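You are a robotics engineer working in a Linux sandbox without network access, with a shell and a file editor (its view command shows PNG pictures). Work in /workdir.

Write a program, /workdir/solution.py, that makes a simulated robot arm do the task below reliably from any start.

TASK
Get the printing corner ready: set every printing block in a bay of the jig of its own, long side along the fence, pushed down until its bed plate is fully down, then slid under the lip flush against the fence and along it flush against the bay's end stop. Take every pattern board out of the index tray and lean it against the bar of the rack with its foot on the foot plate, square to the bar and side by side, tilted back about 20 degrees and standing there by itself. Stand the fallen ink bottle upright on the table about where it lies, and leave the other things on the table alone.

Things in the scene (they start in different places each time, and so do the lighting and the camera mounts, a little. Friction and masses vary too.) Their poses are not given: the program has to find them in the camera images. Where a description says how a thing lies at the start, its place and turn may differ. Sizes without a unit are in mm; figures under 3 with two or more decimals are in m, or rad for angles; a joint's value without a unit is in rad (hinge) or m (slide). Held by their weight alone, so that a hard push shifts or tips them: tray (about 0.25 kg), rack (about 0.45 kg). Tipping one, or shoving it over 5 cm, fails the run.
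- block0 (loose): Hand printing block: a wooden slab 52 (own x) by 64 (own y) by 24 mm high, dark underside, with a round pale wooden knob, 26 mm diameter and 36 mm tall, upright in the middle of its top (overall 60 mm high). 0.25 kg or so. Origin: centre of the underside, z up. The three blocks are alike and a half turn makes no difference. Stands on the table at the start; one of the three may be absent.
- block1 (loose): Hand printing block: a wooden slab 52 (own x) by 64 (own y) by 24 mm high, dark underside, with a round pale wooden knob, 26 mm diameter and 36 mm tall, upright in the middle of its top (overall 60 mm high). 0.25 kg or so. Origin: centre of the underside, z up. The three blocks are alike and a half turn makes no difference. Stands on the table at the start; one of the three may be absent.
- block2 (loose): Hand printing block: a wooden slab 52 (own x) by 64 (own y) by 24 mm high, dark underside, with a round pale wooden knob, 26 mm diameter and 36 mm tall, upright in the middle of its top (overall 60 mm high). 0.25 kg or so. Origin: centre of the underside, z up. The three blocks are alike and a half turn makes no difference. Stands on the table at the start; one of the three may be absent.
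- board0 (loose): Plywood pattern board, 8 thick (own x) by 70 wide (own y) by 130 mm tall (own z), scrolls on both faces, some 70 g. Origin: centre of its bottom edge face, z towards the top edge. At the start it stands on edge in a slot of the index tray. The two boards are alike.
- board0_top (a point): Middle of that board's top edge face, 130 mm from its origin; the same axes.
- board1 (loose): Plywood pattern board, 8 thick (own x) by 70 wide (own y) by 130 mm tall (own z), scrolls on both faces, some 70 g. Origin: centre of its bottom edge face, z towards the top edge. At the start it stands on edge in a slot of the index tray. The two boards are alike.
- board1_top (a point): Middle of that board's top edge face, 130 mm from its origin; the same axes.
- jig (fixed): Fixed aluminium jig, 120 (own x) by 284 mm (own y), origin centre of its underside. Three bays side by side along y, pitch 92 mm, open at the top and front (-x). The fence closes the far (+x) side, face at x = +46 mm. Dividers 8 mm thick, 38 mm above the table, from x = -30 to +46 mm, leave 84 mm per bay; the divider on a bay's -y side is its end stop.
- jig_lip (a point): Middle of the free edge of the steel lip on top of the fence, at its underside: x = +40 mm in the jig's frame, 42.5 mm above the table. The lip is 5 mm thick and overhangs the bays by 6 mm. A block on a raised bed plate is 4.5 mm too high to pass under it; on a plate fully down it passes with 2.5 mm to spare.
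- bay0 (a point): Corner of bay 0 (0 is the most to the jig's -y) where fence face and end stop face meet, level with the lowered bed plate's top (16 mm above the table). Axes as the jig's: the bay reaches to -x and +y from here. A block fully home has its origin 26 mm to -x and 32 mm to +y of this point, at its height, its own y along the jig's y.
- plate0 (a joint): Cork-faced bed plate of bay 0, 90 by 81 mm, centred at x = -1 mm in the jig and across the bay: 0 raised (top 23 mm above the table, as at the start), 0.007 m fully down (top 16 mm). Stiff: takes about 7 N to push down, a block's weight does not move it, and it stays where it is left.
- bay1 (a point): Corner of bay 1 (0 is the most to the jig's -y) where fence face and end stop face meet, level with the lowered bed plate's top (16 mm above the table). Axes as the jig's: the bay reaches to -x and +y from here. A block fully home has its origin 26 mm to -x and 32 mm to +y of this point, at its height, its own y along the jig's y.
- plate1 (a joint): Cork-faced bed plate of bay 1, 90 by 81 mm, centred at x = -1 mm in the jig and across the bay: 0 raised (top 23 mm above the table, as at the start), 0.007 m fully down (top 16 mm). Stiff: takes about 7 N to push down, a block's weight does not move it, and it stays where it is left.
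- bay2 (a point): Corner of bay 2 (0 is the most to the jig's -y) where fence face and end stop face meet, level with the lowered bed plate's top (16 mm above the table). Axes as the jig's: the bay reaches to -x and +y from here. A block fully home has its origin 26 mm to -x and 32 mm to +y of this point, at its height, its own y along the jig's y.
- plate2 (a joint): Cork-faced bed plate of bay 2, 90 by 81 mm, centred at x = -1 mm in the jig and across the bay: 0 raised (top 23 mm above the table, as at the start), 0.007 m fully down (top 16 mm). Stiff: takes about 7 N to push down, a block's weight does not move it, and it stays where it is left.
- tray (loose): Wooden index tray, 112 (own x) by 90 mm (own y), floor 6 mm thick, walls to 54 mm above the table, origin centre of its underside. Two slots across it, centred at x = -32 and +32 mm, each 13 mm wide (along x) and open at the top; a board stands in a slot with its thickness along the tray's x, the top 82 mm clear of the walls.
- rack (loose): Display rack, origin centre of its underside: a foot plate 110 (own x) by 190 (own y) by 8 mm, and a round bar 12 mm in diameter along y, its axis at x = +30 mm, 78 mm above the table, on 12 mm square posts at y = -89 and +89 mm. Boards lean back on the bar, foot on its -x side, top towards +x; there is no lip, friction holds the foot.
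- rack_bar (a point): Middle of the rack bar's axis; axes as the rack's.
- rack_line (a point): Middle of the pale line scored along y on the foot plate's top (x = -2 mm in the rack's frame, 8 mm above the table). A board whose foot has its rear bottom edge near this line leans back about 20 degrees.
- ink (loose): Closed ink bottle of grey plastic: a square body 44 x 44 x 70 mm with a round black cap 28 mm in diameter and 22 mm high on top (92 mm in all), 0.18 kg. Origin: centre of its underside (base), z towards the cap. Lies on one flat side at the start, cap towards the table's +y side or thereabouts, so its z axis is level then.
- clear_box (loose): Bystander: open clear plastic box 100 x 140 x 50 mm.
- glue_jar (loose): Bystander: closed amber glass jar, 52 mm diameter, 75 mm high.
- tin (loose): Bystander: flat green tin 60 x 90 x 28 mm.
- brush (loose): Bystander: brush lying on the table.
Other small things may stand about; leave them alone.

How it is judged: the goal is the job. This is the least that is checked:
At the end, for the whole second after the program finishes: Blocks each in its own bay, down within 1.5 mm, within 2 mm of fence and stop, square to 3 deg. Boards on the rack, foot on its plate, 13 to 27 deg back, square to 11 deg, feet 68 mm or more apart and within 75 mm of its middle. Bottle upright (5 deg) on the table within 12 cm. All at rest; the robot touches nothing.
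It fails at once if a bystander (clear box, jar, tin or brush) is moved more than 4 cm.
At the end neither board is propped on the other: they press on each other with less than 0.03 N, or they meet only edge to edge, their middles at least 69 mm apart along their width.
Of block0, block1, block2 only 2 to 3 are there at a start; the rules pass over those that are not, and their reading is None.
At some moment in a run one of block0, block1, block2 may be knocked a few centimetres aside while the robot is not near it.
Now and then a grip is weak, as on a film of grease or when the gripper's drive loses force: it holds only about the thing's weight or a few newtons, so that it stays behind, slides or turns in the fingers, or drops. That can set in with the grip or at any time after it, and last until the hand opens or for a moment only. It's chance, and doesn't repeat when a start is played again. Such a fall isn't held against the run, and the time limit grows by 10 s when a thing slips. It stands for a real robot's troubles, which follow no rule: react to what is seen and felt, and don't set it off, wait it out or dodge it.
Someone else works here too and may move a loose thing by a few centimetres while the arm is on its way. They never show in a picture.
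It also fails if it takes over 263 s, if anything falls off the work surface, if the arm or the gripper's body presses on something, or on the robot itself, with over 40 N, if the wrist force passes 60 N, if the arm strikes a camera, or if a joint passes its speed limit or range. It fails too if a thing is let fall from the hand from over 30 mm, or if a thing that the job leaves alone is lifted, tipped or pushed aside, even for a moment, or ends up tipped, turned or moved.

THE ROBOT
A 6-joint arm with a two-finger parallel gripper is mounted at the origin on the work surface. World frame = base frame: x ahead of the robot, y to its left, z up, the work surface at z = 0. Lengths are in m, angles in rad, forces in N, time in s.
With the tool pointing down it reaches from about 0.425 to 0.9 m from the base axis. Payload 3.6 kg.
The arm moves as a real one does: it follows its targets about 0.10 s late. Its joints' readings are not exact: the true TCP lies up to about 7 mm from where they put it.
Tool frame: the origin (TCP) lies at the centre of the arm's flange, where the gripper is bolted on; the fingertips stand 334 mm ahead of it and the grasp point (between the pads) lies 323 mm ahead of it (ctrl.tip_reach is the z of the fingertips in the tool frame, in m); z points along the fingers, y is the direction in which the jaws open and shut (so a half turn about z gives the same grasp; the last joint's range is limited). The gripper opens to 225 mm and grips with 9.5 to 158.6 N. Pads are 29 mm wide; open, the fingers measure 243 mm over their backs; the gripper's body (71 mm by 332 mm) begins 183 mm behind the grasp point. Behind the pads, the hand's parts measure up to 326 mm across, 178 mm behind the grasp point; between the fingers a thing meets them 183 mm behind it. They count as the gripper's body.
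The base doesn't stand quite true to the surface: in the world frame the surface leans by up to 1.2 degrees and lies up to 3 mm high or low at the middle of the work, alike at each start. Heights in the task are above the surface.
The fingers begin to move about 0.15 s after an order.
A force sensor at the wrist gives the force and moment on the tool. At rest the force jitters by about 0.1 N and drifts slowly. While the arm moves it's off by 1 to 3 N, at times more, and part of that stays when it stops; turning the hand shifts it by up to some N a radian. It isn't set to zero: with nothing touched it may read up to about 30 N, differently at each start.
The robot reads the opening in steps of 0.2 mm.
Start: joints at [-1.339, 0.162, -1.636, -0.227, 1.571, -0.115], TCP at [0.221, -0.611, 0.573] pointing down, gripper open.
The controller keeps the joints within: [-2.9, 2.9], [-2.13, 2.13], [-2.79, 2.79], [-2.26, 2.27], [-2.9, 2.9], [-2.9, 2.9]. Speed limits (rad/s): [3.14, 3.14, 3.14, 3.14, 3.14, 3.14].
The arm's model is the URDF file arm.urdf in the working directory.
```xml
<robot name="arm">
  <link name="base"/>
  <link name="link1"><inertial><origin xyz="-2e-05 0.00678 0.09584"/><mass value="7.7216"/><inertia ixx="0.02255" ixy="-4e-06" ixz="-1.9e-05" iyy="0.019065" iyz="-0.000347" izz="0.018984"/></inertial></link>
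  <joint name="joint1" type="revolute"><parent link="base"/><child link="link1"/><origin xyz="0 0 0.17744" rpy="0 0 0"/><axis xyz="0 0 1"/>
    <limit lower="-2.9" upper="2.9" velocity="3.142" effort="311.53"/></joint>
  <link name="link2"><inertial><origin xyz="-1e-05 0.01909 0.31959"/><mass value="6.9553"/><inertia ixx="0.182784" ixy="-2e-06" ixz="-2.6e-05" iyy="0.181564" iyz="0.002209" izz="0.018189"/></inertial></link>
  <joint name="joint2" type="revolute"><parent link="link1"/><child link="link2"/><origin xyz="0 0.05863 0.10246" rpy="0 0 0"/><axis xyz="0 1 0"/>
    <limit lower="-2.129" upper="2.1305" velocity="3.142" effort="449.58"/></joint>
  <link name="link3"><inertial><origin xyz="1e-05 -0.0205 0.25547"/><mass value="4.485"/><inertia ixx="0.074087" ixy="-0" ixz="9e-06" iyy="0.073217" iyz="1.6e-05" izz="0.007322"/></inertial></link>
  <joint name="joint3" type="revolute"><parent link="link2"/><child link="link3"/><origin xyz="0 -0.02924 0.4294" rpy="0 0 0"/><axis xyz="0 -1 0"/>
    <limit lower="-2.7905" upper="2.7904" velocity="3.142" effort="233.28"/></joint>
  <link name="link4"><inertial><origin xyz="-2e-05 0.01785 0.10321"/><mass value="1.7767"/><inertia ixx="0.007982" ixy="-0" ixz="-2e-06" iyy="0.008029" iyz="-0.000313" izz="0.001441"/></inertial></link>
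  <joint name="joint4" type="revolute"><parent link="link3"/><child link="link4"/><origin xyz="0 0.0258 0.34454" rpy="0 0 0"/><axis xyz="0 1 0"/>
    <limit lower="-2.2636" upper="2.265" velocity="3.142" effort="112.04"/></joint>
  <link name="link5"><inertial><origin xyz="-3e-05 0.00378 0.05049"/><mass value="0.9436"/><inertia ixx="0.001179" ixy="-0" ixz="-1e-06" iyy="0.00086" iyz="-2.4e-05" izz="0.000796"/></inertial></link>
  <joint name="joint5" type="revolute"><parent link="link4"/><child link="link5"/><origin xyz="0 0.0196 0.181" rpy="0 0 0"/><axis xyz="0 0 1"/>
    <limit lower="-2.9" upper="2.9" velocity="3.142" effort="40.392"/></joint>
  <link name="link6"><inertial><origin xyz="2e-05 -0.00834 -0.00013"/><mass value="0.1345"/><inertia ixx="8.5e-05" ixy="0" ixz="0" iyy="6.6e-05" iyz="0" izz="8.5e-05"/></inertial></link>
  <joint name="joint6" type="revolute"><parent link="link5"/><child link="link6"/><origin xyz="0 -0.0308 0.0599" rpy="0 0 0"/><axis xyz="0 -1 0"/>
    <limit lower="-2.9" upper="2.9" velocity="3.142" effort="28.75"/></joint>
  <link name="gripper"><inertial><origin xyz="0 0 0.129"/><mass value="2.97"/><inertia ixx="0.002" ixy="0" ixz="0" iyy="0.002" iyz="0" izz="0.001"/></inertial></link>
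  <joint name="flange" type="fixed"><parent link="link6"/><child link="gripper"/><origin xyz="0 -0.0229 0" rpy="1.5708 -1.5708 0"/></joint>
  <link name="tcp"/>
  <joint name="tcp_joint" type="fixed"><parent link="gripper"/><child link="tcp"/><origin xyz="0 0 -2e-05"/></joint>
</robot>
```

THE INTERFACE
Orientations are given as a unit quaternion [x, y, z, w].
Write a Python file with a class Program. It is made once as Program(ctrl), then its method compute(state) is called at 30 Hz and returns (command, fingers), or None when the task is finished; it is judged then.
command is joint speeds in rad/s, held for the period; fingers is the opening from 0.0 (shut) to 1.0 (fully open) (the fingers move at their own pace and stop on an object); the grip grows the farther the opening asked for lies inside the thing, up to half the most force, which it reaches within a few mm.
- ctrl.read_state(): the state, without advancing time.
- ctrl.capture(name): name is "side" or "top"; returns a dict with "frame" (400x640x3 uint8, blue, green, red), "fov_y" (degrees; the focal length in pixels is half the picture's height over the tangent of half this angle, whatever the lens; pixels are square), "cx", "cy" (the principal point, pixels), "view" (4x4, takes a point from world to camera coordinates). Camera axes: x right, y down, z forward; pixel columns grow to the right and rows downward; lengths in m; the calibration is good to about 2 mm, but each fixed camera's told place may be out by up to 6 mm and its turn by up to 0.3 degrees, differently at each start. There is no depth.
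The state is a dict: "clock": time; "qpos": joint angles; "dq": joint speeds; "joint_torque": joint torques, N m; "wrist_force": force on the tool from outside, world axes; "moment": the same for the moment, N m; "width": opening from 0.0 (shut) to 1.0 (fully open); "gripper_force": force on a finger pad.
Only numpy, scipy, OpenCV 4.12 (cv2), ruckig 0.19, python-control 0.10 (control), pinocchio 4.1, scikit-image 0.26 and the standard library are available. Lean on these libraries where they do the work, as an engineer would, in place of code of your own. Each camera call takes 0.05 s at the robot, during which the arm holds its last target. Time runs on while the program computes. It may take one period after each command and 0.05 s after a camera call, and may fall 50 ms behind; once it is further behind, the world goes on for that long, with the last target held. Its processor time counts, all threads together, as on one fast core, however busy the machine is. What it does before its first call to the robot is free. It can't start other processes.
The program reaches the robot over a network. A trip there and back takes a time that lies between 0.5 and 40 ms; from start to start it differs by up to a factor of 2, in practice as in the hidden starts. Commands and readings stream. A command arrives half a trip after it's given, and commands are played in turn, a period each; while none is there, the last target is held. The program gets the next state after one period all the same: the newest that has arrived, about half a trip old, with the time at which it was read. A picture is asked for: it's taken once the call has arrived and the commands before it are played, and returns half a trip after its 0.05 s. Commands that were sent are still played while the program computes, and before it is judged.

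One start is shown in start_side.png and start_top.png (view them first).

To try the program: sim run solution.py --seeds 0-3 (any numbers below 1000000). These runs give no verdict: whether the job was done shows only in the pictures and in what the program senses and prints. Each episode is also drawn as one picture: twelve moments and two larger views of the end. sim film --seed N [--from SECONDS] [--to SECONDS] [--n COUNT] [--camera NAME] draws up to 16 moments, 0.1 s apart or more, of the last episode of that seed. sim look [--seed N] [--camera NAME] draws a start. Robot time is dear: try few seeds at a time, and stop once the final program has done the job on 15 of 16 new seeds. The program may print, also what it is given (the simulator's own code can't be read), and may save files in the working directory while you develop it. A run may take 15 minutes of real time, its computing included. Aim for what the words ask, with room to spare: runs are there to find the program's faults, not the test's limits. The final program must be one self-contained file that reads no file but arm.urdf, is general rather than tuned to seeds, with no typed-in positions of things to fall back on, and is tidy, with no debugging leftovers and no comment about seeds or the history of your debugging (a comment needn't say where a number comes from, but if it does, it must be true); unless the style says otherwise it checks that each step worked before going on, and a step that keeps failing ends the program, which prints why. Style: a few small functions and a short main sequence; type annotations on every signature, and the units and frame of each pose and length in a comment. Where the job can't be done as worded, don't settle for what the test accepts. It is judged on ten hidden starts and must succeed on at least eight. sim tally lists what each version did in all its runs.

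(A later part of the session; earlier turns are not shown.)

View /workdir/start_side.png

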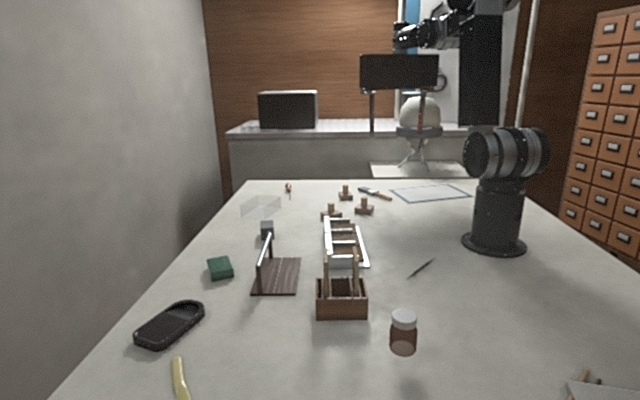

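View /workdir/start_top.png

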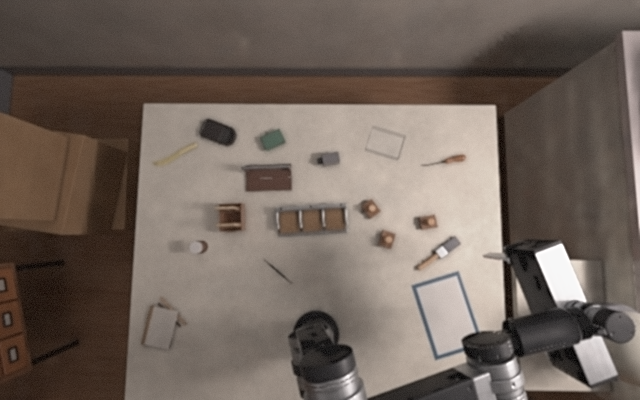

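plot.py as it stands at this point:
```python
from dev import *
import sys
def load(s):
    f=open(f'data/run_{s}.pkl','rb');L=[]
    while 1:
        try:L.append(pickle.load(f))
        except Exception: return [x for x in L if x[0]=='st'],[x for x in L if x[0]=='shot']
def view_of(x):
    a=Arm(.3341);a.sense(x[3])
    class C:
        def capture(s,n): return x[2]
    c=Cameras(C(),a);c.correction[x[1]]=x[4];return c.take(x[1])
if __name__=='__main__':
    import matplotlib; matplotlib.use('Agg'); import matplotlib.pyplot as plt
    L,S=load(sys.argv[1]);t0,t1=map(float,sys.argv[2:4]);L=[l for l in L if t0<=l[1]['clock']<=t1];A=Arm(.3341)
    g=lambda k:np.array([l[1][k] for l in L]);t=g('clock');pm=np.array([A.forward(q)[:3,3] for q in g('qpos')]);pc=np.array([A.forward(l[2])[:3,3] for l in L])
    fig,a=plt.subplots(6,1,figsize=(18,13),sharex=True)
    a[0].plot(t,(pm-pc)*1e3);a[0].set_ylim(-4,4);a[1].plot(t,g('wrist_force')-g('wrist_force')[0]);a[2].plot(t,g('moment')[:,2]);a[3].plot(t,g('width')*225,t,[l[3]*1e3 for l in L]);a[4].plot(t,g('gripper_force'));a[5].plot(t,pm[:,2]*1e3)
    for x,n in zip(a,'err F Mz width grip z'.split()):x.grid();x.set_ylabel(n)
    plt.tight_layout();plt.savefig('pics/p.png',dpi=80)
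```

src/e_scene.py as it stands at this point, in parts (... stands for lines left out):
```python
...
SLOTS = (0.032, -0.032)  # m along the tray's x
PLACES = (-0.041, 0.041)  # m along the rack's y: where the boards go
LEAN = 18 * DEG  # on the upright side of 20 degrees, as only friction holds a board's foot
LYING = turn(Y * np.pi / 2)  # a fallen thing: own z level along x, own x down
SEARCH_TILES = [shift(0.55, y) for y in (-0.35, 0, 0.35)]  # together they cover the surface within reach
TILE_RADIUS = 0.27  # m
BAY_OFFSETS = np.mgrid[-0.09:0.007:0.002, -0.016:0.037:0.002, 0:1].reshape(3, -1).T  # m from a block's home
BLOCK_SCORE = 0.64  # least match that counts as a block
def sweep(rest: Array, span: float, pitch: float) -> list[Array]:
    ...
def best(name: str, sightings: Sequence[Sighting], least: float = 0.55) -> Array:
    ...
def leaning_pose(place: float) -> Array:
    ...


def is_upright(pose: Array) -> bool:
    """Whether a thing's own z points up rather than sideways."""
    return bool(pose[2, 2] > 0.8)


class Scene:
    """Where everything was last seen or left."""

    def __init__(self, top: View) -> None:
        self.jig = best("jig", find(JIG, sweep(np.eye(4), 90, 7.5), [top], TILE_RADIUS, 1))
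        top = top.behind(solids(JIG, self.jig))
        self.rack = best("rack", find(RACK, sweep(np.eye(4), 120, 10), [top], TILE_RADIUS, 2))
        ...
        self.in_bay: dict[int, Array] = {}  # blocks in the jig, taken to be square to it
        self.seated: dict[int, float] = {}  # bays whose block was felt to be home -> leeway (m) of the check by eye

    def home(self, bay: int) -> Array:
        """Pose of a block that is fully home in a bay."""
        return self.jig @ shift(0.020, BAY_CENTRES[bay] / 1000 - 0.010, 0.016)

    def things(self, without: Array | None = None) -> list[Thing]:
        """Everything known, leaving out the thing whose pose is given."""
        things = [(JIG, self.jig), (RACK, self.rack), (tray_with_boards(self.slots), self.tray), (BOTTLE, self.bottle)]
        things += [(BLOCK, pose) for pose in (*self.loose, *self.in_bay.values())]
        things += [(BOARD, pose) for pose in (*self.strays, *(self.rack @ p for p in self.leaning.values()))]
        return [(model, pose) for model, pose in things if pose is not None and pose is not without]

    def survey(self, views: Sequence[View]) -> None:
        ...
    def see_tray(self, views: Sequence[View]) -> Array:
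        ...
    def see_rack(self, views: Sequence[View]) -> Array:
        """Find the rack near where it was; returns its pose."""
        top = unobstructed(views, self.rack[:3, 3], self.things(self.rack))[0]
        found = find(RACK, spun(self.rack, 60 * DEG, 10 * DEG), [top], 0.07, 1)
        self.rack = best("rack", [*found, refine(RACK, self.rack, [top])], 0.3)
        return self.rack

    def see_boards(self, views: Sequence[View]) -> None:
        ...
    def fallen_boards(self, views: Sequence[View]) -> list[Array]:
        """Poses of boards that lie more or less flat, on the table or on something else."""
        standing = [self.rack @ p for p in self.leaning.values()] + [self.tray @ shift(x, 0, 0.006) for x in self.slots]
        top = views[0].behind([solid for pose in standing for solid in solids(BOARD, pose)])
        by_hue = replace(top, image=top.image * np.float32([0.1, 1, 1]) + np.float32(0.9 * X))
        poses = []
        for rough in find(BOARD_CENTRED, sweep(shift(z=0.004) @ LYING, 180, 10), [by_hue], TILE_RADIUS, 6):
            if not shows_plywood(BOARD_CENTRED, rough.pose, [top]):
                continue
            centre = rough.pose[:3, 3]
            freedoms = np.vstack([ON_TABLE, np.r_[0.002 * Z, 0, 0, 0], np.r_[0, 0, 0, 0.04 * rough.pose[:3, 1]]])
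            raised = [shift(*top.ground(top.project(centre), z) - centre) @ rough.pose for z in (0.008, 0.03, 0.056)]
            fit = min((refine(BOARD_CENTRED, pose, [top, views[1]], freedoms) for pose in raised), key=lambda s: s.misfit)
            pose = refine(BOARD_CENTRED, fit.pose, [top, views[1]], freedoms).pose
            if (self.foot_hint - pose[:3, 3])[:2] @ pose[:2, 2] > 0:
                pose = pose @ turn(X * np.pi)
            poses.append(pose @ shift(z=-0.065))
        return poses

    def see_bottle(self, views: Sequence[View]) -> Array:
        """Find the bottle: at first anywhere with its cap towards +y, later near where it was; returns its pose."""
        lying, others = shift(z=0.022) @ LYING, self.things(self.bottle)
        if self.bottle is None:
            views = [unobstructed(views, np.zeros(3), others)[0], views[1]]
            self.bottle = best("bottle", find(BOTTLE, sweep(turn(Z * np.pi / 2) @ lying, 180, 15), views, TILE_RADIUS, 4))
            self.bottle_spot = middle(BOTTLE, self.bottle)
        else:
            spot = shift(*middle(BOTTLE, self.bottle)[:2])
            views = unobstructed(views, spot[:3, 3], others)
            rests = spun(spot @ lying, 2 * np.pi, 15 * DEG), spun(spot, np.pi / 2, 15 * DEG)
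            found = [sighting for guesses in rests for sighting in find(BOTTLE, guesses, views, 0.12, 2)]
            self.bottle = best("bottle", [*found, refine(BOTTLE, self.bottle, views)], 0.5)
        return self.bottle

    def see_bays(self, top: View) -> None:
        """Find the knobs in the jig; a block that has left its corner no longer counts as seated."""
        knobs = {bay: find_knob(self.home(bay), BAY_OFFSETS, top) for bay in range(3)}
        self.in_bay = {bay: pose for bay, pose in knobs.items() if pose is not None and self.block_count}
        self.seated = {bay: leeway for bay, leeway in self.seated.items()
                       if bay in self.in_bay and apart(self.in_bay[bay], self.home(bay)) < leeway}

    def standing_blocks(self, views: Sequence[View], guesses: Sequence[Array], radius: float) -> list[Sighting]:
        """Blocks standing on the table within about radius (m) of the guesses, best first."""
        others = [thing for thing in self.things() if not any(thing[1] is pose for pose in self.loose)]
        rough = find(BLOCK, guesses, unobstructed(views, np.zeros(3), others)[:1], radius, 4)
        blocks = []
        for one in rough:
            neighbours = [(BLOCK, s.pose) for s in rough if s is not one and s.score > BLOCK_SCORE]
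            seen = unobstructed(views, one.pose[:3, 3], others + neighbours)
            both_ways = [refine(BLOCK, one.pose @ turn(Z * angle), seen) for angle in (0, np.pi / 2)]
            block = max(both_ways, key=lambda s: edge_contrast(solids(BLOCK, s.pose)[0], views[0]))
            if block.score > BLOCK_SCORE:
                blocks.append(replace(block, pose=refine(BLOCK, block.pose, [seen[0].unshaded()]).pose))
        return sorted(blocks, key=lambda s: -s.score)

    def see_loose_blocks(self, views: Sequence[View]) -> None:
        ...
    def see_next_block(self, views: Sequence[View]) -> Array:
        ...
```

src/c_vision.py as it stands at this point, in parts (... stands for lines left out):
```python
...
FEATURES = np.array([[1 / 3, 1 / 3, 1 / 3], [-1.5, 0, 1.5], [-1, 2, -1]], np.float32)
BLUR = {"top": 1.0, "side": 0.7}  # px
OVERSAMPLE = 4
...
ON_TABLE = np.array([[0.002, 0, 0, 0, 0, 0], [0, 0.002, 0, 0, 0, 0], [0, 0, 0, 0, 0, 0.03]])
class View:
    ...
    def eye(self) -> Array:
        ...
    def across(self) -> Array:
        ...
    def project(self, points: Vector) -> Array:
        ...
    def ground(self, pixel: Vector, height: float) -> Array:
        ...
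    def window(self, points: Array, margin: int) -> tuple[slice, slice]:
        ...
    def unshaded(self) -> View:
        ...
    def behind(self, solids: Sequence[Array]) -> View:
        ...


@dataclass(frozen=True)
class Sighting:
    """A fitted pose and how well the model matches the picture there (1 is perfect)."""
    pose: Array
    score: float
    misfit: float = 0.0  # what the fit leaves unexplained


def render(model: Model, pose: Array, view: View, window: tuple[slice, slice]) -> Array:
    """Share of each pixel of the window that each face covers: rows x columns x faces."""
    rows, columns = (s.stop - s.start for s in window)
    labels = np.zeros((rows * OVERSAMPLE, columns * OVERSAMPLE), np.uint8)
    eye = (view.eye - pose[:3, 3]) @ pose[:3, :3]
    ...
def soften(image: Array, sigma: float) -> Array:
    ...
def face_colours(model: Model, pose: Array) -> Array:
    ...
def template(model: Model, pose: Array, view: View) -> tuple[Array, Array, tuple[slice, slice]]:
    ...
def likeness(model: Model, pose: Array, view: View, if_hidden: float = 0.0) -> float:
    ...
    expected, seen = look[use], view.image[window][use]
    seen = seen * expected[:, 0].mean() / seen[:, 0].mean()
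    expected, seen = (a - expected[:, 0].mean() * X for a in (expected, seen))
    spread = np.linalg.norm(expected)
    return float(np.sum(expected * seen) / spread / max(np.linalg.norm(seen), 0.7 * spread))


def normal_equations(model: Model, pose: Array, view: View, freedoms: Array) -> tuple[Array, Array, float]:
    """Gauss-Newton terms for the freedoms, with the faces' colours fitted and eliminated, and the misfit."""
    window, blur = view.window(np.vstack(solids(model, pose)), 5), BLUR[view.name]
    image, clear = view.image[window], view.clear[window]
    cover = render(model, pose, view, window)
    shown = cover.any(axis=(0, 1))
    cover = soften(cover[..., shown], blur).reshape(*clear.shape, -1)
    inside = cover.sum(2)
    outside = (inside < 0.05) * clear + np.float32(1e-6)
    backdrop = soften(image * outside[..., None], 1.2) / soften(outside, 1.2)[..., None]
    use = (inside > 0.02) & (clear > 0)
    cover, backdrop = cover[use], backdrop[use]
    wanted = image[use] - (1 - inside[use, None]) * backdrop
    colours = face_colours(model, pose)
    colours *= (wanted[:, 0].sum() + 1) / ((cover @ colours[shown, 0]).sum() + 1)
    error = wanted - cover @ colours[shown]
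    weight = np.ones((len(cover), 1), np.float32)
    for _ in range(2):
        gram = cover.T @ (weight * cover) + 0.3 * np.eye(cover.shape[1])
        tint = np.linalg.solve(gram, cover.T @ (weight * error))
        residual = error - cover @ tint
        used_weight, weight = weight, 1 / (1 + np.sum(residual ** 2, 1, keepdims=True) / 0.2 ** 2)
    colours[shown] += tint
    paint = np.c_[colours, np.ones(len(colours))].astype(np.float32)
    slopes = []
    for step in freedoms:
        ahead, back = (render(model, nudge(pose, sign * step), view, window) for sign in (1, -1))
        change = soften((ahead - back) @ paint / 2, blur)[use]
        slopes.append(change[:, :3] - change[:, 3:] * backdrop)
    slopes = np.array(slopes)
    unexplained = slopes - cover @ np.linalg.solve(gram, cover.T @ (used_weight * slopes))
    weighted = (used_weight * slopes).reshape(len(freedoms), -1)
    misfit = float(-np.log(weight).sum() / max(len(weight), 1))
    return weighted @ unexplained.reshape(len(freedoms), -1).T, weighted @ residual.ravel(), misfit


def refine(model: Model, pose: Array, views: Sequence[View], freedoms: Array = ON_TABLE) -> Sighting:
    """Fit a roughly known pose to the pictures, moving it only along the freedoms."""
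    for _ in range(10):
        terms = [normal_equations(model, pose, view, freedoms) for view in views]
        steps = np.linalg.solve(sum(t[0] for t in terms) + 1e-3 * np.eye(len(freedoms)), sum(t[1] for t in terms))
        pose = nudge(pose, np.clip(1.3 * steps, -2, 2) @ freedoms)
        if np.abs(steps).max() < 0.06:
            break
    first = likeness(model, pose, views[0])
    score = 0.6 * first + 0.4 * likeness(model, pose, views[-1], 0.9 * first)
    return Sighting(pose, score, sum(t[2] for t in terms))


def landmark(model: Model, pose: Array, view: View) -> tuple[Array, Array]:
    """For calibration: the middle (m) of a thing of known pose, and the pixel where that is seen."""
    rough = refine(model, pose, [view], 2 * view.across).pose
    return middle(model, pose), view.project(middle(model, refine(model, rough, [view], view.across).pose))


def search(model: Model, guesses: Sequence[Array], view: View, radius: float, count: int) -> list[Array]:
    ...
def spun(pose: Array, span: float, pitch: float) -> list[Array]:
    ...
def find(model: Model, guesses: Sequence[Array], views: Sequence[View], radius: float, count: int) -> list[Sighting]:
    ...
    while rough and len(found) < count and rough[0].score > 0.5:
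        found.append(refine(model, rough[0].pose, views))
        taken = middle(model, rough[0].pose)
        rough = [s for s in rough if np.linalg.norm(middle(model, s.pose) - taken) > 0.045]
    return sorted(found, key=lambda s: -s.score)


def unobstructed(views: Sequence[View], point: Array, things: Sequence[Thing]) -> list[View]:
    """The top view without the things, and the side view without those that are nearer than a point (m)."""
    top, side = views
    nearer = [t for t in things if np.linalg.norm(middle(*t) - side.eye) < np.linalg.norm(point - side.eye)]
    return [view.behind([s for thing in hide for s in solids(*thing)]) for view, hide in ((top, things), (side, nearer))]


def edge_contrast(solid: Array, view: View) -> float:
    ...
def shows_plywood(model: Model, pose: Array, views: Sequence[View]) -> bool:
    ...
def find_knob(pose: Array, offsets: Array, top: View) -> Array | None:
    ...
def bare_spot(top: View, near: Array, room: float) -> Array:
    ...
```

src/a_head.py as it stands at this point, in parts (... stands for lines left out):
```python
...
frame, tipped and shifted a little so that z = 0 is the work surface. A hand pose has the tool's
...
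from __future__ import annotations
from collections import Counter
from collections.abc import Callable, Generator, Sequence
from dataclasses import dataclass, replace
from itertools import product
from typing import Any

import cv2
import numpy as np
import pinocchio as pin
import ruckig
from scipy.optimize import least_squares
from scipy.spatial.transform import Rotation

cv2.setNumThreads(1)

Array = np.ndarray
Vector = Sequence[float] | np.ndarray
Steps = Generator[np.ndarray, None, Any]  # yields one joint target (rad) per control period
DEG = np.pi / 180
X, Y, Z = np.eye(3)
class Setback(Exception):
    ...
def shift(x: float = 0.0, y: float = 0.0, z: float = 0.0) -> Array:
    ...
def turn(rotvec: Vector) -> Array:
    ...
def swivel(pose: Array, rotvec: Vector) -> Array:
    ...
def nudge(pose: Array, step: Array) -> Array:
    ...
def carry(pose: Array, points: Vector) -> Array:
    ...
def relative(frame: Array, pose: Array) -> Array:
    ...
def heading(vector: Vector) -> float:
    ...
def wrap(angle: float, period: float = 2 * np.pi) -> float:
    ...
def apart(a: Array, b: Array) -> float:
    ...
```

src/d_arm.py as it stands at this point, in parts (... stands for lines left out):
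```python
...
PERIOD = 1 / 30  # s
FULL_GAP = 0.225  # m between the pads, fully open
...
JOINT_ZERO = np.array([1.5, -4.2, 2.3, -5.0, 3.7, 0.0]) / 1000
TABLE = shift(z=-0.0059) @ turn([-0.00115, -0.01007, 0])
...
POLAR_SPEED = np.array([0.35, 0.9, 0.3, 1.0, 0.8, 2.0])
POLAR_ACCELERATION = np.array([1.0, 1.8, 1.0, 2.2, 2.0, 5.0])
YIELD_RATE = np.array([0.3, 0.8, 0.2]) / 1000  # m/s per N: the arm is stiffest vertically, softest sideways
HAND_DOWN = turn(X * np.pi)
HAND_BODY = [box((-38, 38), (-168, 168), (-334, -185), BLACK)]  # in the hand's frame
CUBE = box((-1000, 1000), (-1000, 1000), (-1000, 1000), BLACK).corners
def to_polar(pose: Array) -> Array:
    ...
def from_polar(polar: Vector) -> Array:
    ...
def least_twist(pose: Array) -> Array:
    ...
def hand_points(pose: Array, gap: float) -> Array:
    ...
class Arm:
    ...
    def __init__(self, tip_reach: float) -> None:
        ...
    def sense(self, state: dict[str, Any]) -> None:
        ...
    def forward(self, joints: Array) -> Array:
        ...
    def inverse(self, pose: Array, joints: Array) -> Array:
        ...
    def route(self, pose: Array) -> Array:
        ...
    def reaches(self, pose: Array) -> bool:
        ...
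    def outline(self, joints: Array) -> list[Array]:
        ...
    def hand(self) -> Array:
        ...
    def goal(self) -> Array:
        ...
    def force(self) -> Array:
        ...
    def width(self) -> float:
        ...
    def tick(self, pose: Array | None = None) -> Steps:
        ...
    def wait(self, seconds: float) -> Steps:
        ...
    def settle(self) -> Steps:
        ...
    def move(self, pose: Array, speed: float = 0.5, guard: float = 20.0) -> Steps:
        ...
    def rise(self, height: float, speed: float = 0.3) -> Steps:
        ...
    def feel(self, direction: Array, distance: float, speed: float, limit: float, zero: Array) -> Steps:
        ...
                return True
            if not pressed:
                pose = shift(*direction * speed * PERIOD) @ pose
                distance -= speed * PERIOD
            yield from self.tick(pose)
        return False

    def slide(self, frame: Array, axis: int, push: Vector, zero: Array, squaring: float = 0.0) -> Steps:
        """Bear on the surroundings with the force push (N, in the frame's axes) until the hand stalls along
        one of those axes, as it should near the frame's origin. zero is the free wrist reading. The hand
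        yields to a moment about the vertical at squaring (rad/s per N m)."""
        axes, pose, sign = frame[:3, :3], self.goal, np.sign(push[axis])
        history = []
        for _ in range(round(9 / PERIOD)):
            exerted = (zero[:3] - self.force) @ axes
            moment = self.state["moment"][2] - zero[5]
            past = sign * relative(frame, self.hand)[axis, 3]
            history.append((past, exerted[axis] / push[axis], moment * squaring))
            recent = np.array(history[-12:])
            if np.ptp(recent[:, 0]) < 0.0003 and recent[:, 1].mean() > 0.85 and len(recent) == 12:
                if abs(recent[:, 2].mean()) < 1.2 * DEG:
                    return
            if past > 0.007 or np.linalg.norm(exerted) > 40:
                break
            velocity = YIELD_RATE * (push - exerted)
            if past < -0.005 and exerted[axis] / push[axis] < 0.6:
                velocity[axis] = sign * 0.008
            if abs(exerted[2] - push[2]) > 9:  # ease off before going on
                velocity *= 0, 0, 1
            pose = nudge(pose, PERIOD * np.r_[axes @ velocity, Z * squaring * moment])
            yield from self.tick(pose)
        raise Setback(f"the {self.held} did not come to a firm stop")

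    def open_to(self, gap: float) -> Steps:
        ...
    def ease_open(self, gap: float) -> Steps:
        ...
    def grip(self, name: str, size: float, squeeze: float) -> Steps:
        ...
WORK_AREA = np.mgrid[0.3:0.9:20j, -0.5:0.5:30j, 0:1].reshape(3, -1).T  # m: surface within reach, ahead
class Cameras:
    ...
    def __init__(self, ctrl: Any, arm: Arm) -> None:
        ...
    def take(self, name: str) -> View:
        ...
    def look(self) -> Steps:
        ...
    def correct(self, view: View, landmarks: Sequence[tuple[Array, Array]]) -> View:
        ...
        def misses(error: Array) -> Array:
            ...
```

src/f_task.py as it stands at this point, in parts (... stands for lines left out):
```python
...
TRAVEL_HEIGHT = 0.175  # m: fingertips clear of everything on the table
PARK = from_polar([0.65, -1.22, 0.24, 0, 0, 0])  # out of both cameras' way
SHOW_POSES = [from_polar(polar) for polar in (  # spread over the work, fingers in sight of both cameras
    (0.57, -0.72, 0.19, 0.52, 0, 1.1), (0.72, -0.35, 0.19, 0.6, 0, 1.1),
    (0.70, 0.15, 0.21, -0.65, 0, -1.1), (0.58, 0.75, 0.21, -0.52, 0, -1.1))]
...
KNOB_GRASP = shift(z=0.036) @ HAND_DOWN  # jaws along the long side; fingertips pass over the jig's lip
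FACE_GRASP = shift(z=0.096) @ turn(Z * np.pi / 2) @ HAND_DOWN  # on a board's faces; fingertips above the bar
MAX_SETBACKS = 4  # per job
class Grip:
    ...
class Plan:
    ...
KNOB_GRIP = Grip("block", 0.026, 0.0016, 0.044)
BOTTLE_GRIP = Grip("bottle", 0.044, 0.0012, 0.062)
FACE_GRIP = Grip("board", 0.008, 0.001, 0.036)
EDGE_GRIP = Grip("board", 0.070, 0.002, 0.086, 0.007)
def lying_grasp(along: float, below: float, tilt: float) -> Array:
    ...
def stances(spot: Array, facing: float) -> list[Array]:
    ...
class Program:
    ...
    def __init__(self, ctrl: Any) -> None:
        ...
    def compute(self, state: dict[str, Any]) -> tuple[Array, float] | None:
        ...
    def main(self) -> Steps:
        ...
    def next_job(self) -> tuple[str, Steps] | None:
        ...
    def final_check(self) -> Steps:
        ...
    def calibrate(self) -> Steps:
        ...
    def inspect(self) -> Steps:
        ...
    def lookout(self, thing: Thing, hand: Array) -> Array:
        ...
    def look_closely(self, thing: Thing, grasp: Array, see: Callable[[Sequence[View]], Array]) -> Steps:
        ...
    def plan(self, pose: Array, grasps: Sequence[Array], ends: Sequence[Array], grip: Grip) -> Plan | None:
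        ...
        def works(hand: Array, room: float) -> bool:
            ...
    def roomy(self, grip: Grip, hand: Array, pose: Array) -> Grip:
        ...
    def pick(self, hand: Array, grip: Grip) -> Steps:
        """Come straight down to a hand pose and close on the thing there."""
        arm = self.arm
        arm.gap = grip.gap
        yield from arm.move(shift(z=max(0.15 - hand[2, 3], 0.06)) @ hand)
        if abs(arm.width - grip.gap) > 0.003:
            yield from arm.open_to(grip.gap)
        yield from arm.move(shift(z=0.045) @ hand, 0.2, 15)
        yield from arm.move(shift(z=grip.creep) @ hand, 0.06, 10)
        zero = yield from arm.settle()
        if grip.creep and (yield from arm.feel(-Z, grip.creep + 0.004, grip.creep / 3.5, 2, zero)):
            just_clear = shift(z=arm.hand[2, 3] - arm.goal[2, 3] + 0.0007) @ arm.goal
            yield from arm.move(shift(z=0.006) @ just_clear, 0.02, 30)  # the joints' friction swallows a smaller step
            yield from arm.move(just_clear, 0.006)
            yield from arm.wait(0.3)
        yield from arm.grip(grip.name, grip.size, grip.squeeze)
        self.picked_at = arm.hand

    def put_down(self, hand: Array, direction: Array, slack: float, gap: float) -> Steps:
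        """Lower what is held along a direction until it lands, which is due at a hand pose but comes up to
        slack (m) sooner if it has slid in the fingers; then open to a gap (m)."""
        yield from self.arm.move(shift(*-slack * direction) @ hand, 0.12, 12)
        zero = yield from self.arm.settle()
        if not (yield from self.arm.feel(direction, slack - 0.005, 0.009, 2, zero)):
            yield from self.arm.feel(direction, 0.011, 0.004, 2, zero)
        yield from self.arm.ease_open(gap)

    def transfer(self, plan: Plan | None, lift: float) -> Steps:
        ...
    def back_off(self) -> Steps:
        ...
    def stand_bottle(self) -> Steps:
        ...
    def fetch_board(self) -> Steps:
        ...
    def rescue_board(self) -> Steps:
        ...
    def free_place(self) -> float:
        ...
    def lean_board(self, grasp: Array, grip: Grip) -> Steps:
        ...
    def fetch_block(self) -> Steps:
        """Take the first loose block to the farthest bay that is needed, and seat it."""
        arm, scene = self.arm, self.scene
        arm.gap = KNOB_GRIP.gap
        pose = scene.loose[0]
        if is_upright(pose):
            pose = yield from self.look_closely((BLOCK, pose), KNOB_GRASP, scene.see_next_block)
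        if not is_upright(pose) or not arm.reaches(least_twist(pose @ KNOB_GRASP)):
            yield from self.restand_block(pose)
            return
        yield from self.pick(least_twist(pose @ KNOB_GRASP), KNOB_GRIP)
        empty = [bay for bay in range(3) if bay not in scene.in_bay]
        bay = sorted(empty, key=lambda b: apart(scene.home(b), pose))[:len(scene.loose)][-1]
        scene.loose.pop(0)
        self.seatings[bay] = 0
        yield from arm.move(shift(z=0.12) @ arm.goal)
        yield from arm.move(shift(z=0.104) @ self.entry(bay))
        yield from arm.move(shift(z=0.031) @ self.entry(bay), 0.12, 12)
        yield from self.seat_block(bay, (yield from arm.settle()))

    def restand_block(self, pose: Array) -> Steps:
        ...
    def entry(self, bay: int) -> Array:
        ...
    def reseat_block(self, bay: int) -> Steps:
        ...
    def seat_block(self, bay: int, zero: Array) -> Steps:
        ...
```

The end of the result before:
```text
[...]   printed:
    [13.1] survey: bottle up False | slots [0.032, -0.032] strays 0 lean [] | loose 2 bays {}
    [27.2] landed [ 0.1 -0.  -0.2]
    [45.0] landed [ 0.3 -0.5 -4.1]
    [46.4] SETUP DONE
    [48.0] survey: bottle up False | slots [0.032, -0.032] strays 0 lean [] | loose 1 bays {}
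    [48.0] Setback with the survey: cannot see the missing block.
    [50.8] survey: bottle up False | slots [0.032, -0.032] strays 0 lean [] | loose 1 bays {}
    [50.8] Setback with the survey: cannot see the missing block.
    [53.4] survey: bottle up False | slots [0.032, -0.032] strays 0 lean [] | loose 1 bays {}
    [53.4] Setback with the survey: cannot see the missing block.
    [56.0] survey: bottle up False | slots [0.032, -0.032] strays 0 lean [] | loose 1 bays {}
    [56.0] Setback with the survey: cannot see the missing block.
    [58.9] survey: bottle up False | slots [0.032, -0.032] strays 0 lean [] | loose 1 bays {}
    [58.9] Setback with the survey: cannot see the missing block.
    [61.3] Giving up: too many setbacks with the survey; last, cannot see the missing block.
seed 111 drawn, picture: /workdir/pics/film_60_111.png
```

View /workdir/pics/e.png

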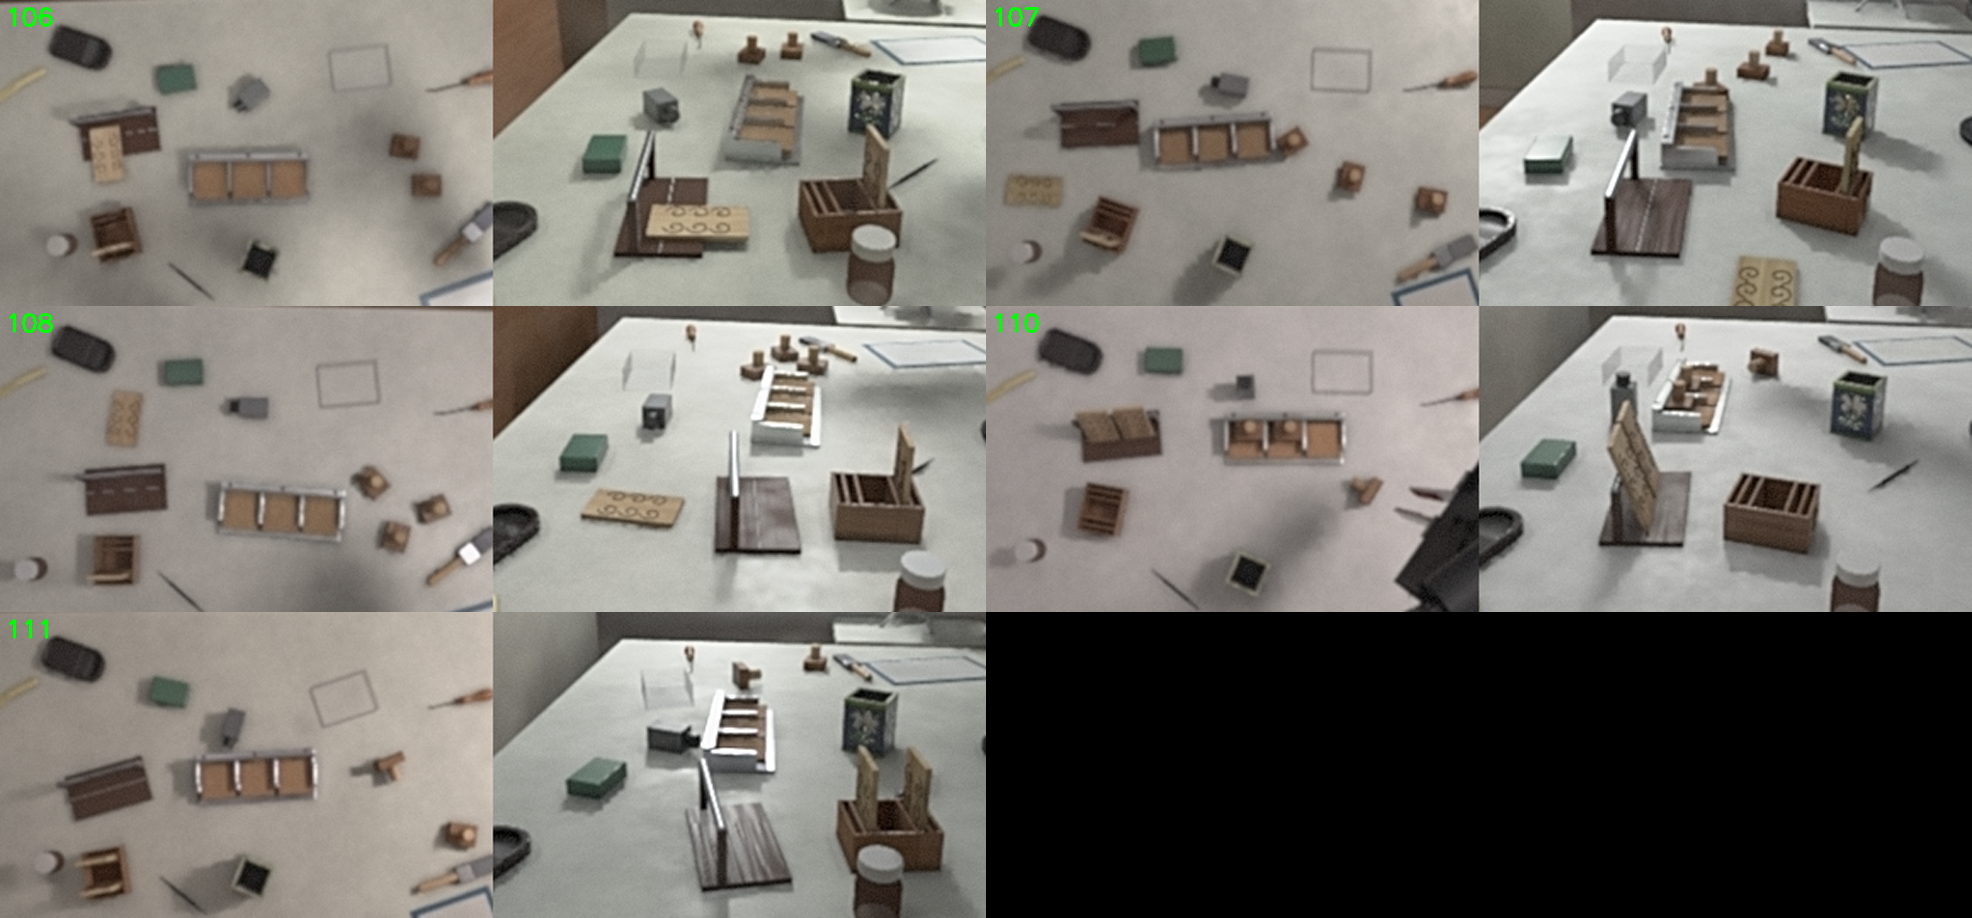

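```bash
cd /workdir; for s in 106 107 108 110 111; do cp data/run_$s.pkl data/run_${s}x.pkl; done; python plot.py 106 36 52
cat > t11.py <<'E'
from plot import *
def show(s,k):
    L,S=load(s);cor={x[1]:x[4] for x in S};V=lambda k:[view_of((*x[:4],cor[x[1]])) for x in S[k:][:2]];sc=Scene(V(0)[0]);W=V(k)
    W[0]=unobstructed(W,Z,sc.things())[0];H=[v.unshaded() for v in W]
    for r in find(BLOCK,sweep(np.eye(4),180,15),W[:1],.27,4):
        t=time.time();c=shift(*r.pose[:2,3]);o=[]
        for m,g in((BLOCK,spun(c,np.pi,15*DEG)),(BLOCK,spun(c@shift(z=.026)@LYING,2*np.pi,20*DEG)),(BLOCK_CROSSWISE,spun(c@shift(z=.032)@LYING,2*np.pi,20*DEG))):
            f=find(m,g,W,.02,1)
            o.append(np.array([f[0].score,*[likeness(m,f[0].pose,v) for v in W+H]]) if f else None)
        print(s,r.pose[:2,3],*o,round(time.time()-t,2))
show('110x',-2);show('111x',-2)
for s in('20a','1a','3a','13a','12a','104'):show(s,0)
E
python t11.py
```

View /workdir/pics/p.png

```text
110x [ 0.47 -0.28] [0.73 0.76 0.69 0.51 0.52] [0.81 0.81 0.82 0.54 0.38] [0.83 0.84 0.82 0.57 0.37] 0.21
110x [ 0.7  -0.57] [0.39 0.54 0.17 0.37 0.15] [0.59 0.78 0.31 0.36 0.13] [0.54 0.75 0.22 0.35 0.13] 0.21
111x [ 0.37 -0.51] [0.81 0.84 0.76 0.74 0.48] [0.75 0.82 0.64 0.63 0.3 ] [0.71 0.83 0.52 0.65 0.3 ] 0.21
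111x [ 0.53 -0.32] [0.63 0.69 0.53 0.44 0.31] [0.71 0.75 0.65 0.52 0.23] [0.68 0.79 0.53 0.51 0.21] 0.22
111x [ 0.7  -0.57] [0.35 0.56 0.05 0.37 0.1 ] [0.48 0.76 0.07 0.4  0.07] [0.48 0.75 0.08 0.36 0.08] 0.24
20a [ 0.45 -0.28] [0.72 0.85 0.52 0.52 0.28] [0.65 0.82 0.38 0.49 0.19] [0.64 0.77 0.44 0.51 0.18] 0.2
20a [ 0.34 -0.38] [0.7  0.67 0.76 0.3  0.38] [0.59 0.61 0.54 0.26 0.24] [0.65 0.65 0.66 0.27 0.23] 0.22
1a [ 0.61 -0.32] [0.92 0.91 0.94 0.73 0.51] [0.77 0.77 0.77 0.66 0.32] [0.77 0.8  0.73 0.69 0.33] 0.2
1a [ 0.43 -0.23] [0.9  0.89 0.92 0.76 0.51] [0.73 0.7  0.77 0.66 0.34] [0.69 0.75 0.61 0.73 0.37] 0.22
1a [ 0.71 -0.57] [0.57 0.7  0.38 0.43 0.2 ] [0.65 0.77 0.47 0.43 0.19] [0.61 0.75 0.39 0.42 0.17] 0.21
3a [ 0.49 -0.41] [0.77 0.85 0.65 0.63 0.33] [0.69 0.81 0.51 0.56 0.22] [0.61 0.77 0.38 0.61 0.18] 0.2
3a [ 0.56 -0.34] [0.78 0.84 0.71 0.61 0.3 ] [0.67 0.81 0.47 0.55 0.21] [0.62 0.78 0.38 0.57 0.18] 0.23
3a [ 0.46 -0.22] [0.76 0.84 0.66 0.66 0.33] [0.64 0.75 0.47 0.61 0.23] [0.6  0.72 0.42 0.61 0.22] 0.21
13a [ 0.34 -0.31] [0.88 0.92 0.83 0.46 0.4 ] [0.67 0.74 0.57 0.41 0.25] [0.68 0.79 0.52 0.44 0.27] 0.19
13a [ 0.6  -0.32] [0.85 0.91 0.77 0.54 0.41] [0.71 0.8  0.57 0.47 0.28] [0.7  0.83 0.5  0.5  0.27] 0.22
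13a [ 0.47 -0.41] [0.86 0.9  0.81 0.49 0.39] [0.74 0.81 0.63 0.44 0.27] [0.67 0.79 0.49 0.48 0.23] 0.18
12a [ 0.47 -0.46] [0.88 0.91 0.85 0.76 0.56] [0.72 0.76 0.66 0.69 0.36] [0.72 0.8  0.61 0.69 0.36] 0.21
12a [ 0.52 -0.35] [0.81 0.92 0.64 0.71 0.41] [0.6  0.66 0.51 0.62 0.37] [0.63 0.78 0.4  0.67 0.21] 0.2
12a [ 0.36 -0.27] [0.84 0.86 0.81 0.73 0.58] [0.66 0.77 0.5  0.72 0.37] [0.65 0.8  0.42 0.73 0.33] 0.21
104 [ 0.57 -0.16] [0.88 0.91 0.85 0.73 0.38] [0.75 0.79 0.69 0.68 0.27] [0.72 0.8  0.61 0.68 0.25] 0.2
104 [ 0.47 -0.35] [0.85 0.89 0.8  0.64 0.33] [0.72 0.83 0.55 0.58 0.22] [0.67 0.81 0.45 0.6  0.19] 0.2
104 [ 0.7  -0.57] [0.36 0.52 0.13 0.34 0.14] [0.5  0.77 0.1  0.37 0.11] [0.5  0.73 0.16 0.35 0.13] 0.2
```

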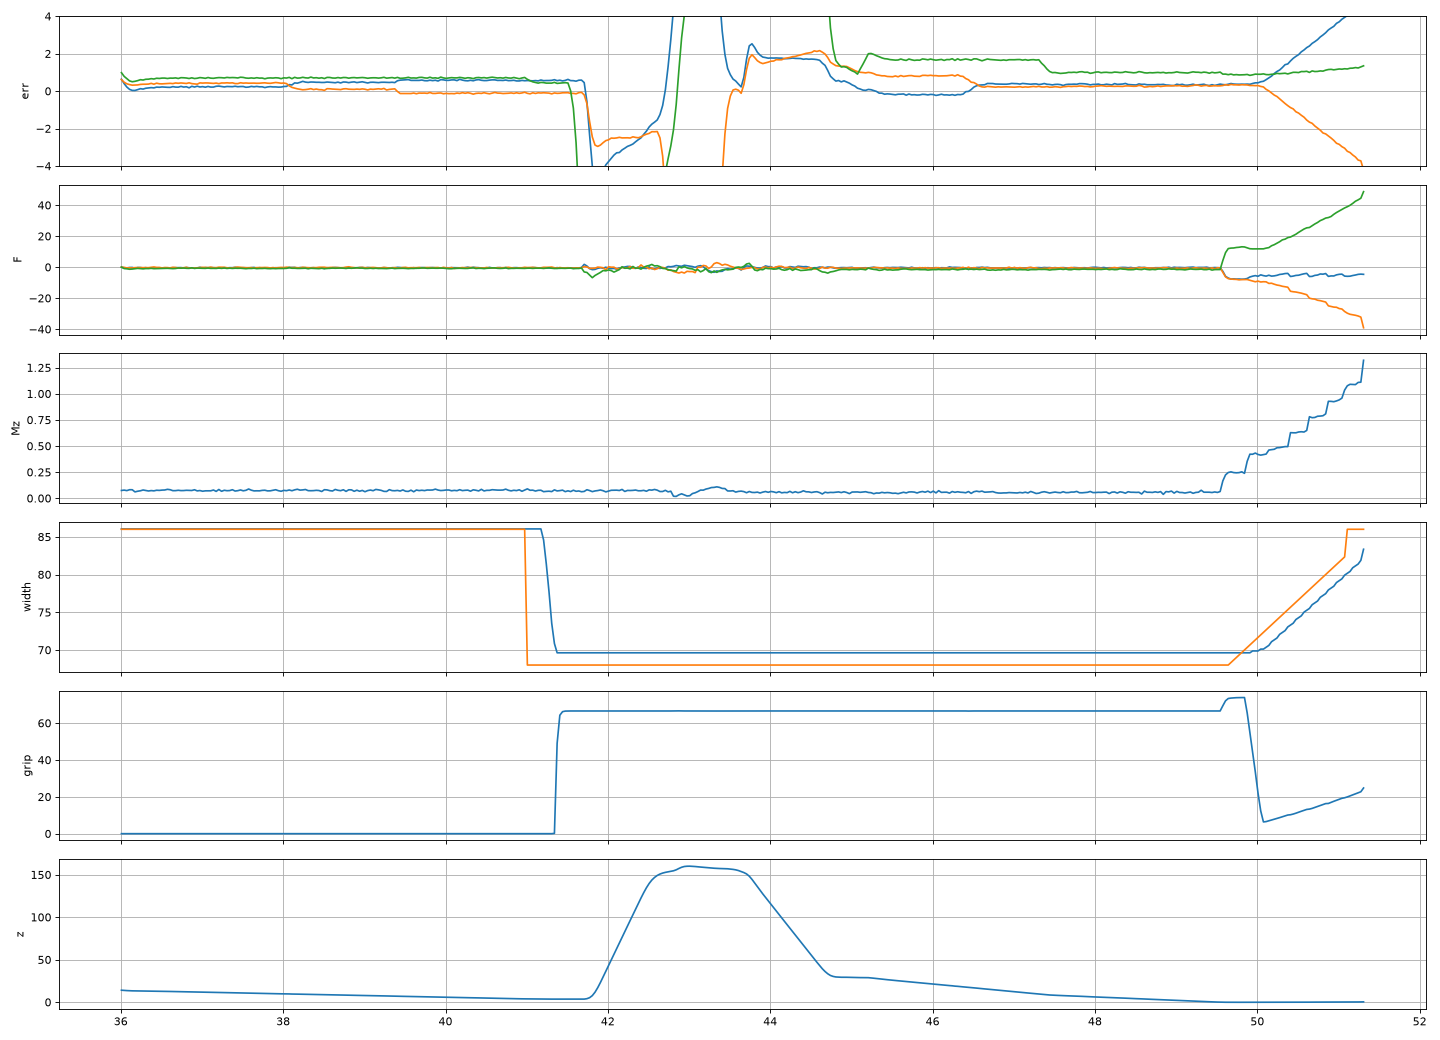

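```bash
cd /workdir; python - <<'E'
p='src/e_scene.py';s=open(p).read()
a=s.index("            centre = rough.pose[:3, 3]\n");b=s.index("            if (self.foot_hint")
s=s[:a]+'''            pose = rough.pose
            for _ in range(3):
                pose = refine(BOARD_CENTRED, self.resting(pose, top), [top]).pose
'''+s[b:]
s=s.replace('''    def see_bottle(''','''    def resting(self, centred: Array, top: View) -> Array:
        """A flat board's centred pose, raised along the line of sight and tipped to rest on what is under it."""
        level = shift(*centred[:2, 3]) @ turn(Z * heading(centred[:3, 2]))
        grid = np.mgrid[-0.06:0.06:13j, -0.03:0.03:5j, 0:1].reshape(3, -1).T
        heights = np.zeros(len(grid))
        for model, pose in ((JIG, self.jig), (RACK[:1], self.rack), (TRAY, self.tray)):
            local = carry(relative(pose, level), grid)[:, :2]
            for part in model:
                low, high = part.corners.min(0), part.corners.max(0)
                heights = np.maximum(heights, high[2] * np.all((local > low[:2]) & (local < high[:2]), axis=1))
        *slope, height = linprog(Z, -(grid + Z), -heights, bounds=(None, None)).x  # the lowest plane over it all
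        lying = level @ turn([np.arctan(slope[1]), -np.arctan(slope[0]), 0]) @ LYING
        lying[:3, 3] = top.ground(top.project(centred[:3, 3]), height + 0.004)
        return lying

    def see_bottle(''')
a=s.index("    def standing_blocks(");
s=s[:a]+'''    def blocks_near(self, views: Sequence[View], guesses: Sequence[Array], radius: float) -> list[Sighting]:
        """Blocks on the table, standing or on a side, within about radius (m) of the guesses, best first."""
        others = [thing for thing in self.things() if not any(thing[1] is pose for pose in self.loose)]
        rough = find(BLOCK, guesses, [without(views[0], others)], radius, 4)
        blocks = []
        for one in rough:
            neighbours = [(BLOCK, s.pose) for s in rough if s is not one and s.score > BLOCK_SCORE]
            seen = unobstructed(views, one.pose[:3, 3], others + neighbours)
            both_ways = [refine(BLOCK, one.pose @ turn(Z * angle), seen) for angle in (0, np.pi / 2)]
            standing = max(both_ways, key=lambda s: edge_contrast(solids(BLOCK, s.pose)[0], views[0]))
            fallen = fallen_block(one.pose, seen) if self.block_count and 0.45 < standing.score < 0.8 else None
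            if fallen and fallen.score > max(standing.score, BLOCK_SCORE) + 0.03:
                blocks.append(fallen)
            elif standing.score > BLOCK_SCORE:
                blocks.append(replace(standing, pose=refine(BLOCK, standing.pose, [seen[0].unshaded()]).pose))
        return sorted(blocks, key=lambda s: -s.score)

    def see_loose_blocks(self, views: Sequence[View]) -> None:
        """Find all blocks outside the jig, and check that none is unaccounted for."""
        poses = [s.pose for s in self.blocks_near(views, sweep(np.eye(4), 180, 15), TILE_RADIUS)]
        self.block_count = min(max(self.block_count, sum(map(is_upright, poses)) + len(self.in_bay), 2), 3)
        self.loose = poses[:self.block_count - len(self.in_bay)]
        if len(self.loose) + len(self.in_bay) < self.block_count:
            raise Setback("a block is nowhere to be seen")

    def see_next_block(self, views: Sequence[View]) -> Array:
        """Find the first loose block again, near where it was; returns its pose."""
        found = self.blocks_near(views, spun(shift(*self.loose[0][:2, 3]), np.pi, 15 * DEG), 0.1)
        self.loose[0] = best("block", sorted(found, key=lambda s: apart(s.pose, self.loose[0]))[:1])
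        return self.loose[0]


'''
s=s.replace('''class Scene:''','''def fallen_block(near: Array, views: Sequence[View]) -> Sighting | None:
    """The best match for a block that lies on one of its sides close to a pose."""
    found = []
    for model, height in ((BLOCK, 0.026), (BLOCK_CROSSWISE, 0.032)):
        found += find(model, spun(shift(*near[:2, 3], height) @ LYING, 2 * np.pi, 20 * DEG), views, 0.02, 1)
    return max(found, key=lambda s: s.score, default=None)


class Scene:''')
s=s.replace("[unobstructed(views, np.zeros(3), others)[0], views[1]]","[without(views[0], others), views[1]]").replace("unobstructed(views, self.rack[:3, 3], self.things(self.rack))[0]","without(views[0], self.things(self.rack))").replace("views[0].behind([solid for pose in standing for solid in solids(BOARD, pose)])","without(views[0], [(BOARD, pose) for pose in standing])")
s=s.replace("without: Array","omit: Array").replace("is not without","is not omit")
open(p,'w').write(s)
p='src/c_vision.py';s=open(p).read()
s=s.replace("def unobstructed(",'''def without(view: View, things: Sequence[Thing]) -> View:
    """The view with the things' pixels marked as hidden."""
    return view.behind([solid for thing in things for solid in solids(*thing)])


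def unobstructed(''').replace("    return [view.behind([s for thing in hide for s in solids(*thing)]) for view, hide in ((top, things), (side, nearer))]","    return [without(top, things), without(side, nearer)]")
s=s.replace("    misfit: float = 0.0  # what the fit leaves unexplained\n","").replace("tuple[Array, Array, float]","tuple[Array, Array]").replace("eliminated, and the misfit.","eliminated.").replace("    misfit = float(-np.log(weight).sum() / max(len(weight), 1))\n","").replace("residual.ravel(), misfit","residual.ravel()").replace(", sum(t[2] for t in terms))",")")
open(p,'w').write(s)
p='src/a_head.py';s=open(p).read().replace("import least_squares","import least_squares, linprog");open(p,'w').write(s)
p='src/d_arm.py';s=open(p).read()
s=s.replace('''    def slide(''','''    def unload(self) -> Steps:
        """Lift the hand just clear of what it has touched: fingers that move while on a surface jam."""
        clear = shift(z=self.hand[2, 3] - self.goal[2, 3] + 0.0007) @ self.goal
        yield from self.move(shift(z=0.006) @ clear, 0.02, 30)  # the joints' friction swallows a smaller step
        yield from self.move(clear, 0.006)
        yield from self.wait(0.3)

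    def slide(''')
open(p,'w').write(s)
p='src/f_task.py';s=open(p).read()
a=s.index("            just_clear =");b=s.index("        yield from arm.grip(")
s=s[:a]+"            yield from arm.unload()\n"+s[b:]
s=s.replace('''        yield from self.arm.ease_open(gap)''','''        if hand_points(self.arm.hand, gap)[:, 2].min() < 0.003:
            yield from self.arm.unload()
        yield from self.arm.ease_open(gap)''')
s=s.replace('''        pose = scene.loose[0]
        if is_upright(pose):
            pose = yield from self.look_closely((BLOCK, pose), KNOB_GRASP, scene.see_next_block)
''','''        pose = scene.loose[0]
        if is_upright(pose):
            pose = yield from self.look_closely((BLOCK, pose), KNOB_GRASP, scene.see_next_block)
''')
open(p,'w').write(s)
E
cat > t12.py <<'E'
from plot import *
class C: tip_reach=.3341
for s in('106x','107x','108x','110x','111x','12a','14a'):
    L,S=load(s);cor={x[1]:x[4] for x in S};V=lambda k:[view_of((*x[:4],cor[x[1]])) for x in S[k:][:2]];sc=Scene(V(0)[0]);sc.survey(V(0))
    if s in('110x','12a','14a'): sc.slots=[];sc.leaning={y:leaning_pose(y) for y in PLACES}
    sc.survey(V(-2));print(s,[p[:3,2:].T for p in sc.strays],[is_upright(p) for p in sc.loose])
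    P=Program(C());P.arm.sense(S[0][3]);P.scene=sc;P.overview=V(-2)[0]
    for pose in sc.strays:
        end=sc.rack@leaning_pose(P.free_place())
        for al in(.105,.06):
          print([(P.arm.reaches(least_twist(q@g)).real,round(1e3*float(clearance(hand_points(q@g,.07),sc.things(pose))))) for t in np.array([48,38,28])*DEG for g in [lying_grasp(al,.001-.0145*np.sin(t),t)] for q in(pose,end)])
E
python t12.py | sed 's/np.//g'
```

```text
106x [array([[0.99, 0.11, 0.  ],
       [0.49, 0.34, 0.01]])] [True, True]
[(0, -1), (True_, 23), (True_, 0), (True_, 20), (True_, -1), (0, 17)]
[(True_, -4), (True_, 4), (True_, 3), (True_, 4), (True_, 3), (0, 4)]
107x [array([[ 0.06,  1.  , -0.  ],
       [ 0.44,  0.4 ,  0.  ]])] [True, True, True]
[(True_, 90), (True_, 23), (True_, 88), (True_, 20), (True_, 87), (0, 17)]
[(True_, 55), (True_, 4), (True_, 55), (True_, 4), (True_, 55), (0, 4)]
108x [array([[ 1.  , -0.09,  0.  ],
       [ 0.58,  0.32,  0.  ]])] [True, True, True]
[(0, 124), (True_, 23), (0, 117), (0, 20), (True_, 117), (0, 17)]
[(0, 91), (True_, 4), (True_, 89), (0, 4), (True_, 87), (0, 4)]
110x [] [False]
111x [] [True, False]
12a [array([[0.97, 0.23, 0.1 ],
       [0.41, 0.41, 0.  ]])] []
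[(True_, -1), (True_, -3), (True_, -2), (True_, -3), (True_, 1), (True_, -2)]
[(True_, 1), (True_, -1), (True_, 3), (True_, -1), (True_, 3), (0, -1)]
14a [array([[0.97, 0.21, 0.11],
       [0.5 , 0.14, 0.  ]]), array([[0.97, 0.25, 0.  ],
       [0.49, 0.22, 0.01]])] []
[(True_, -5), (True_, 23), (True_, -2), (True_, 20), (True_, 0), (0, 17)]
[(True_, -2), (True_, 4), (True_, -2), (0, 4), (True_, -2), (0, 4)]
[(0, -3), (True_, 23), (True_, -2), (True_, 20), (True_, -1), (0, 17)]
[(True_, -3), (True_, 4), (True_, -1), (0, 4), (True_, -1), (0, 4)]
```

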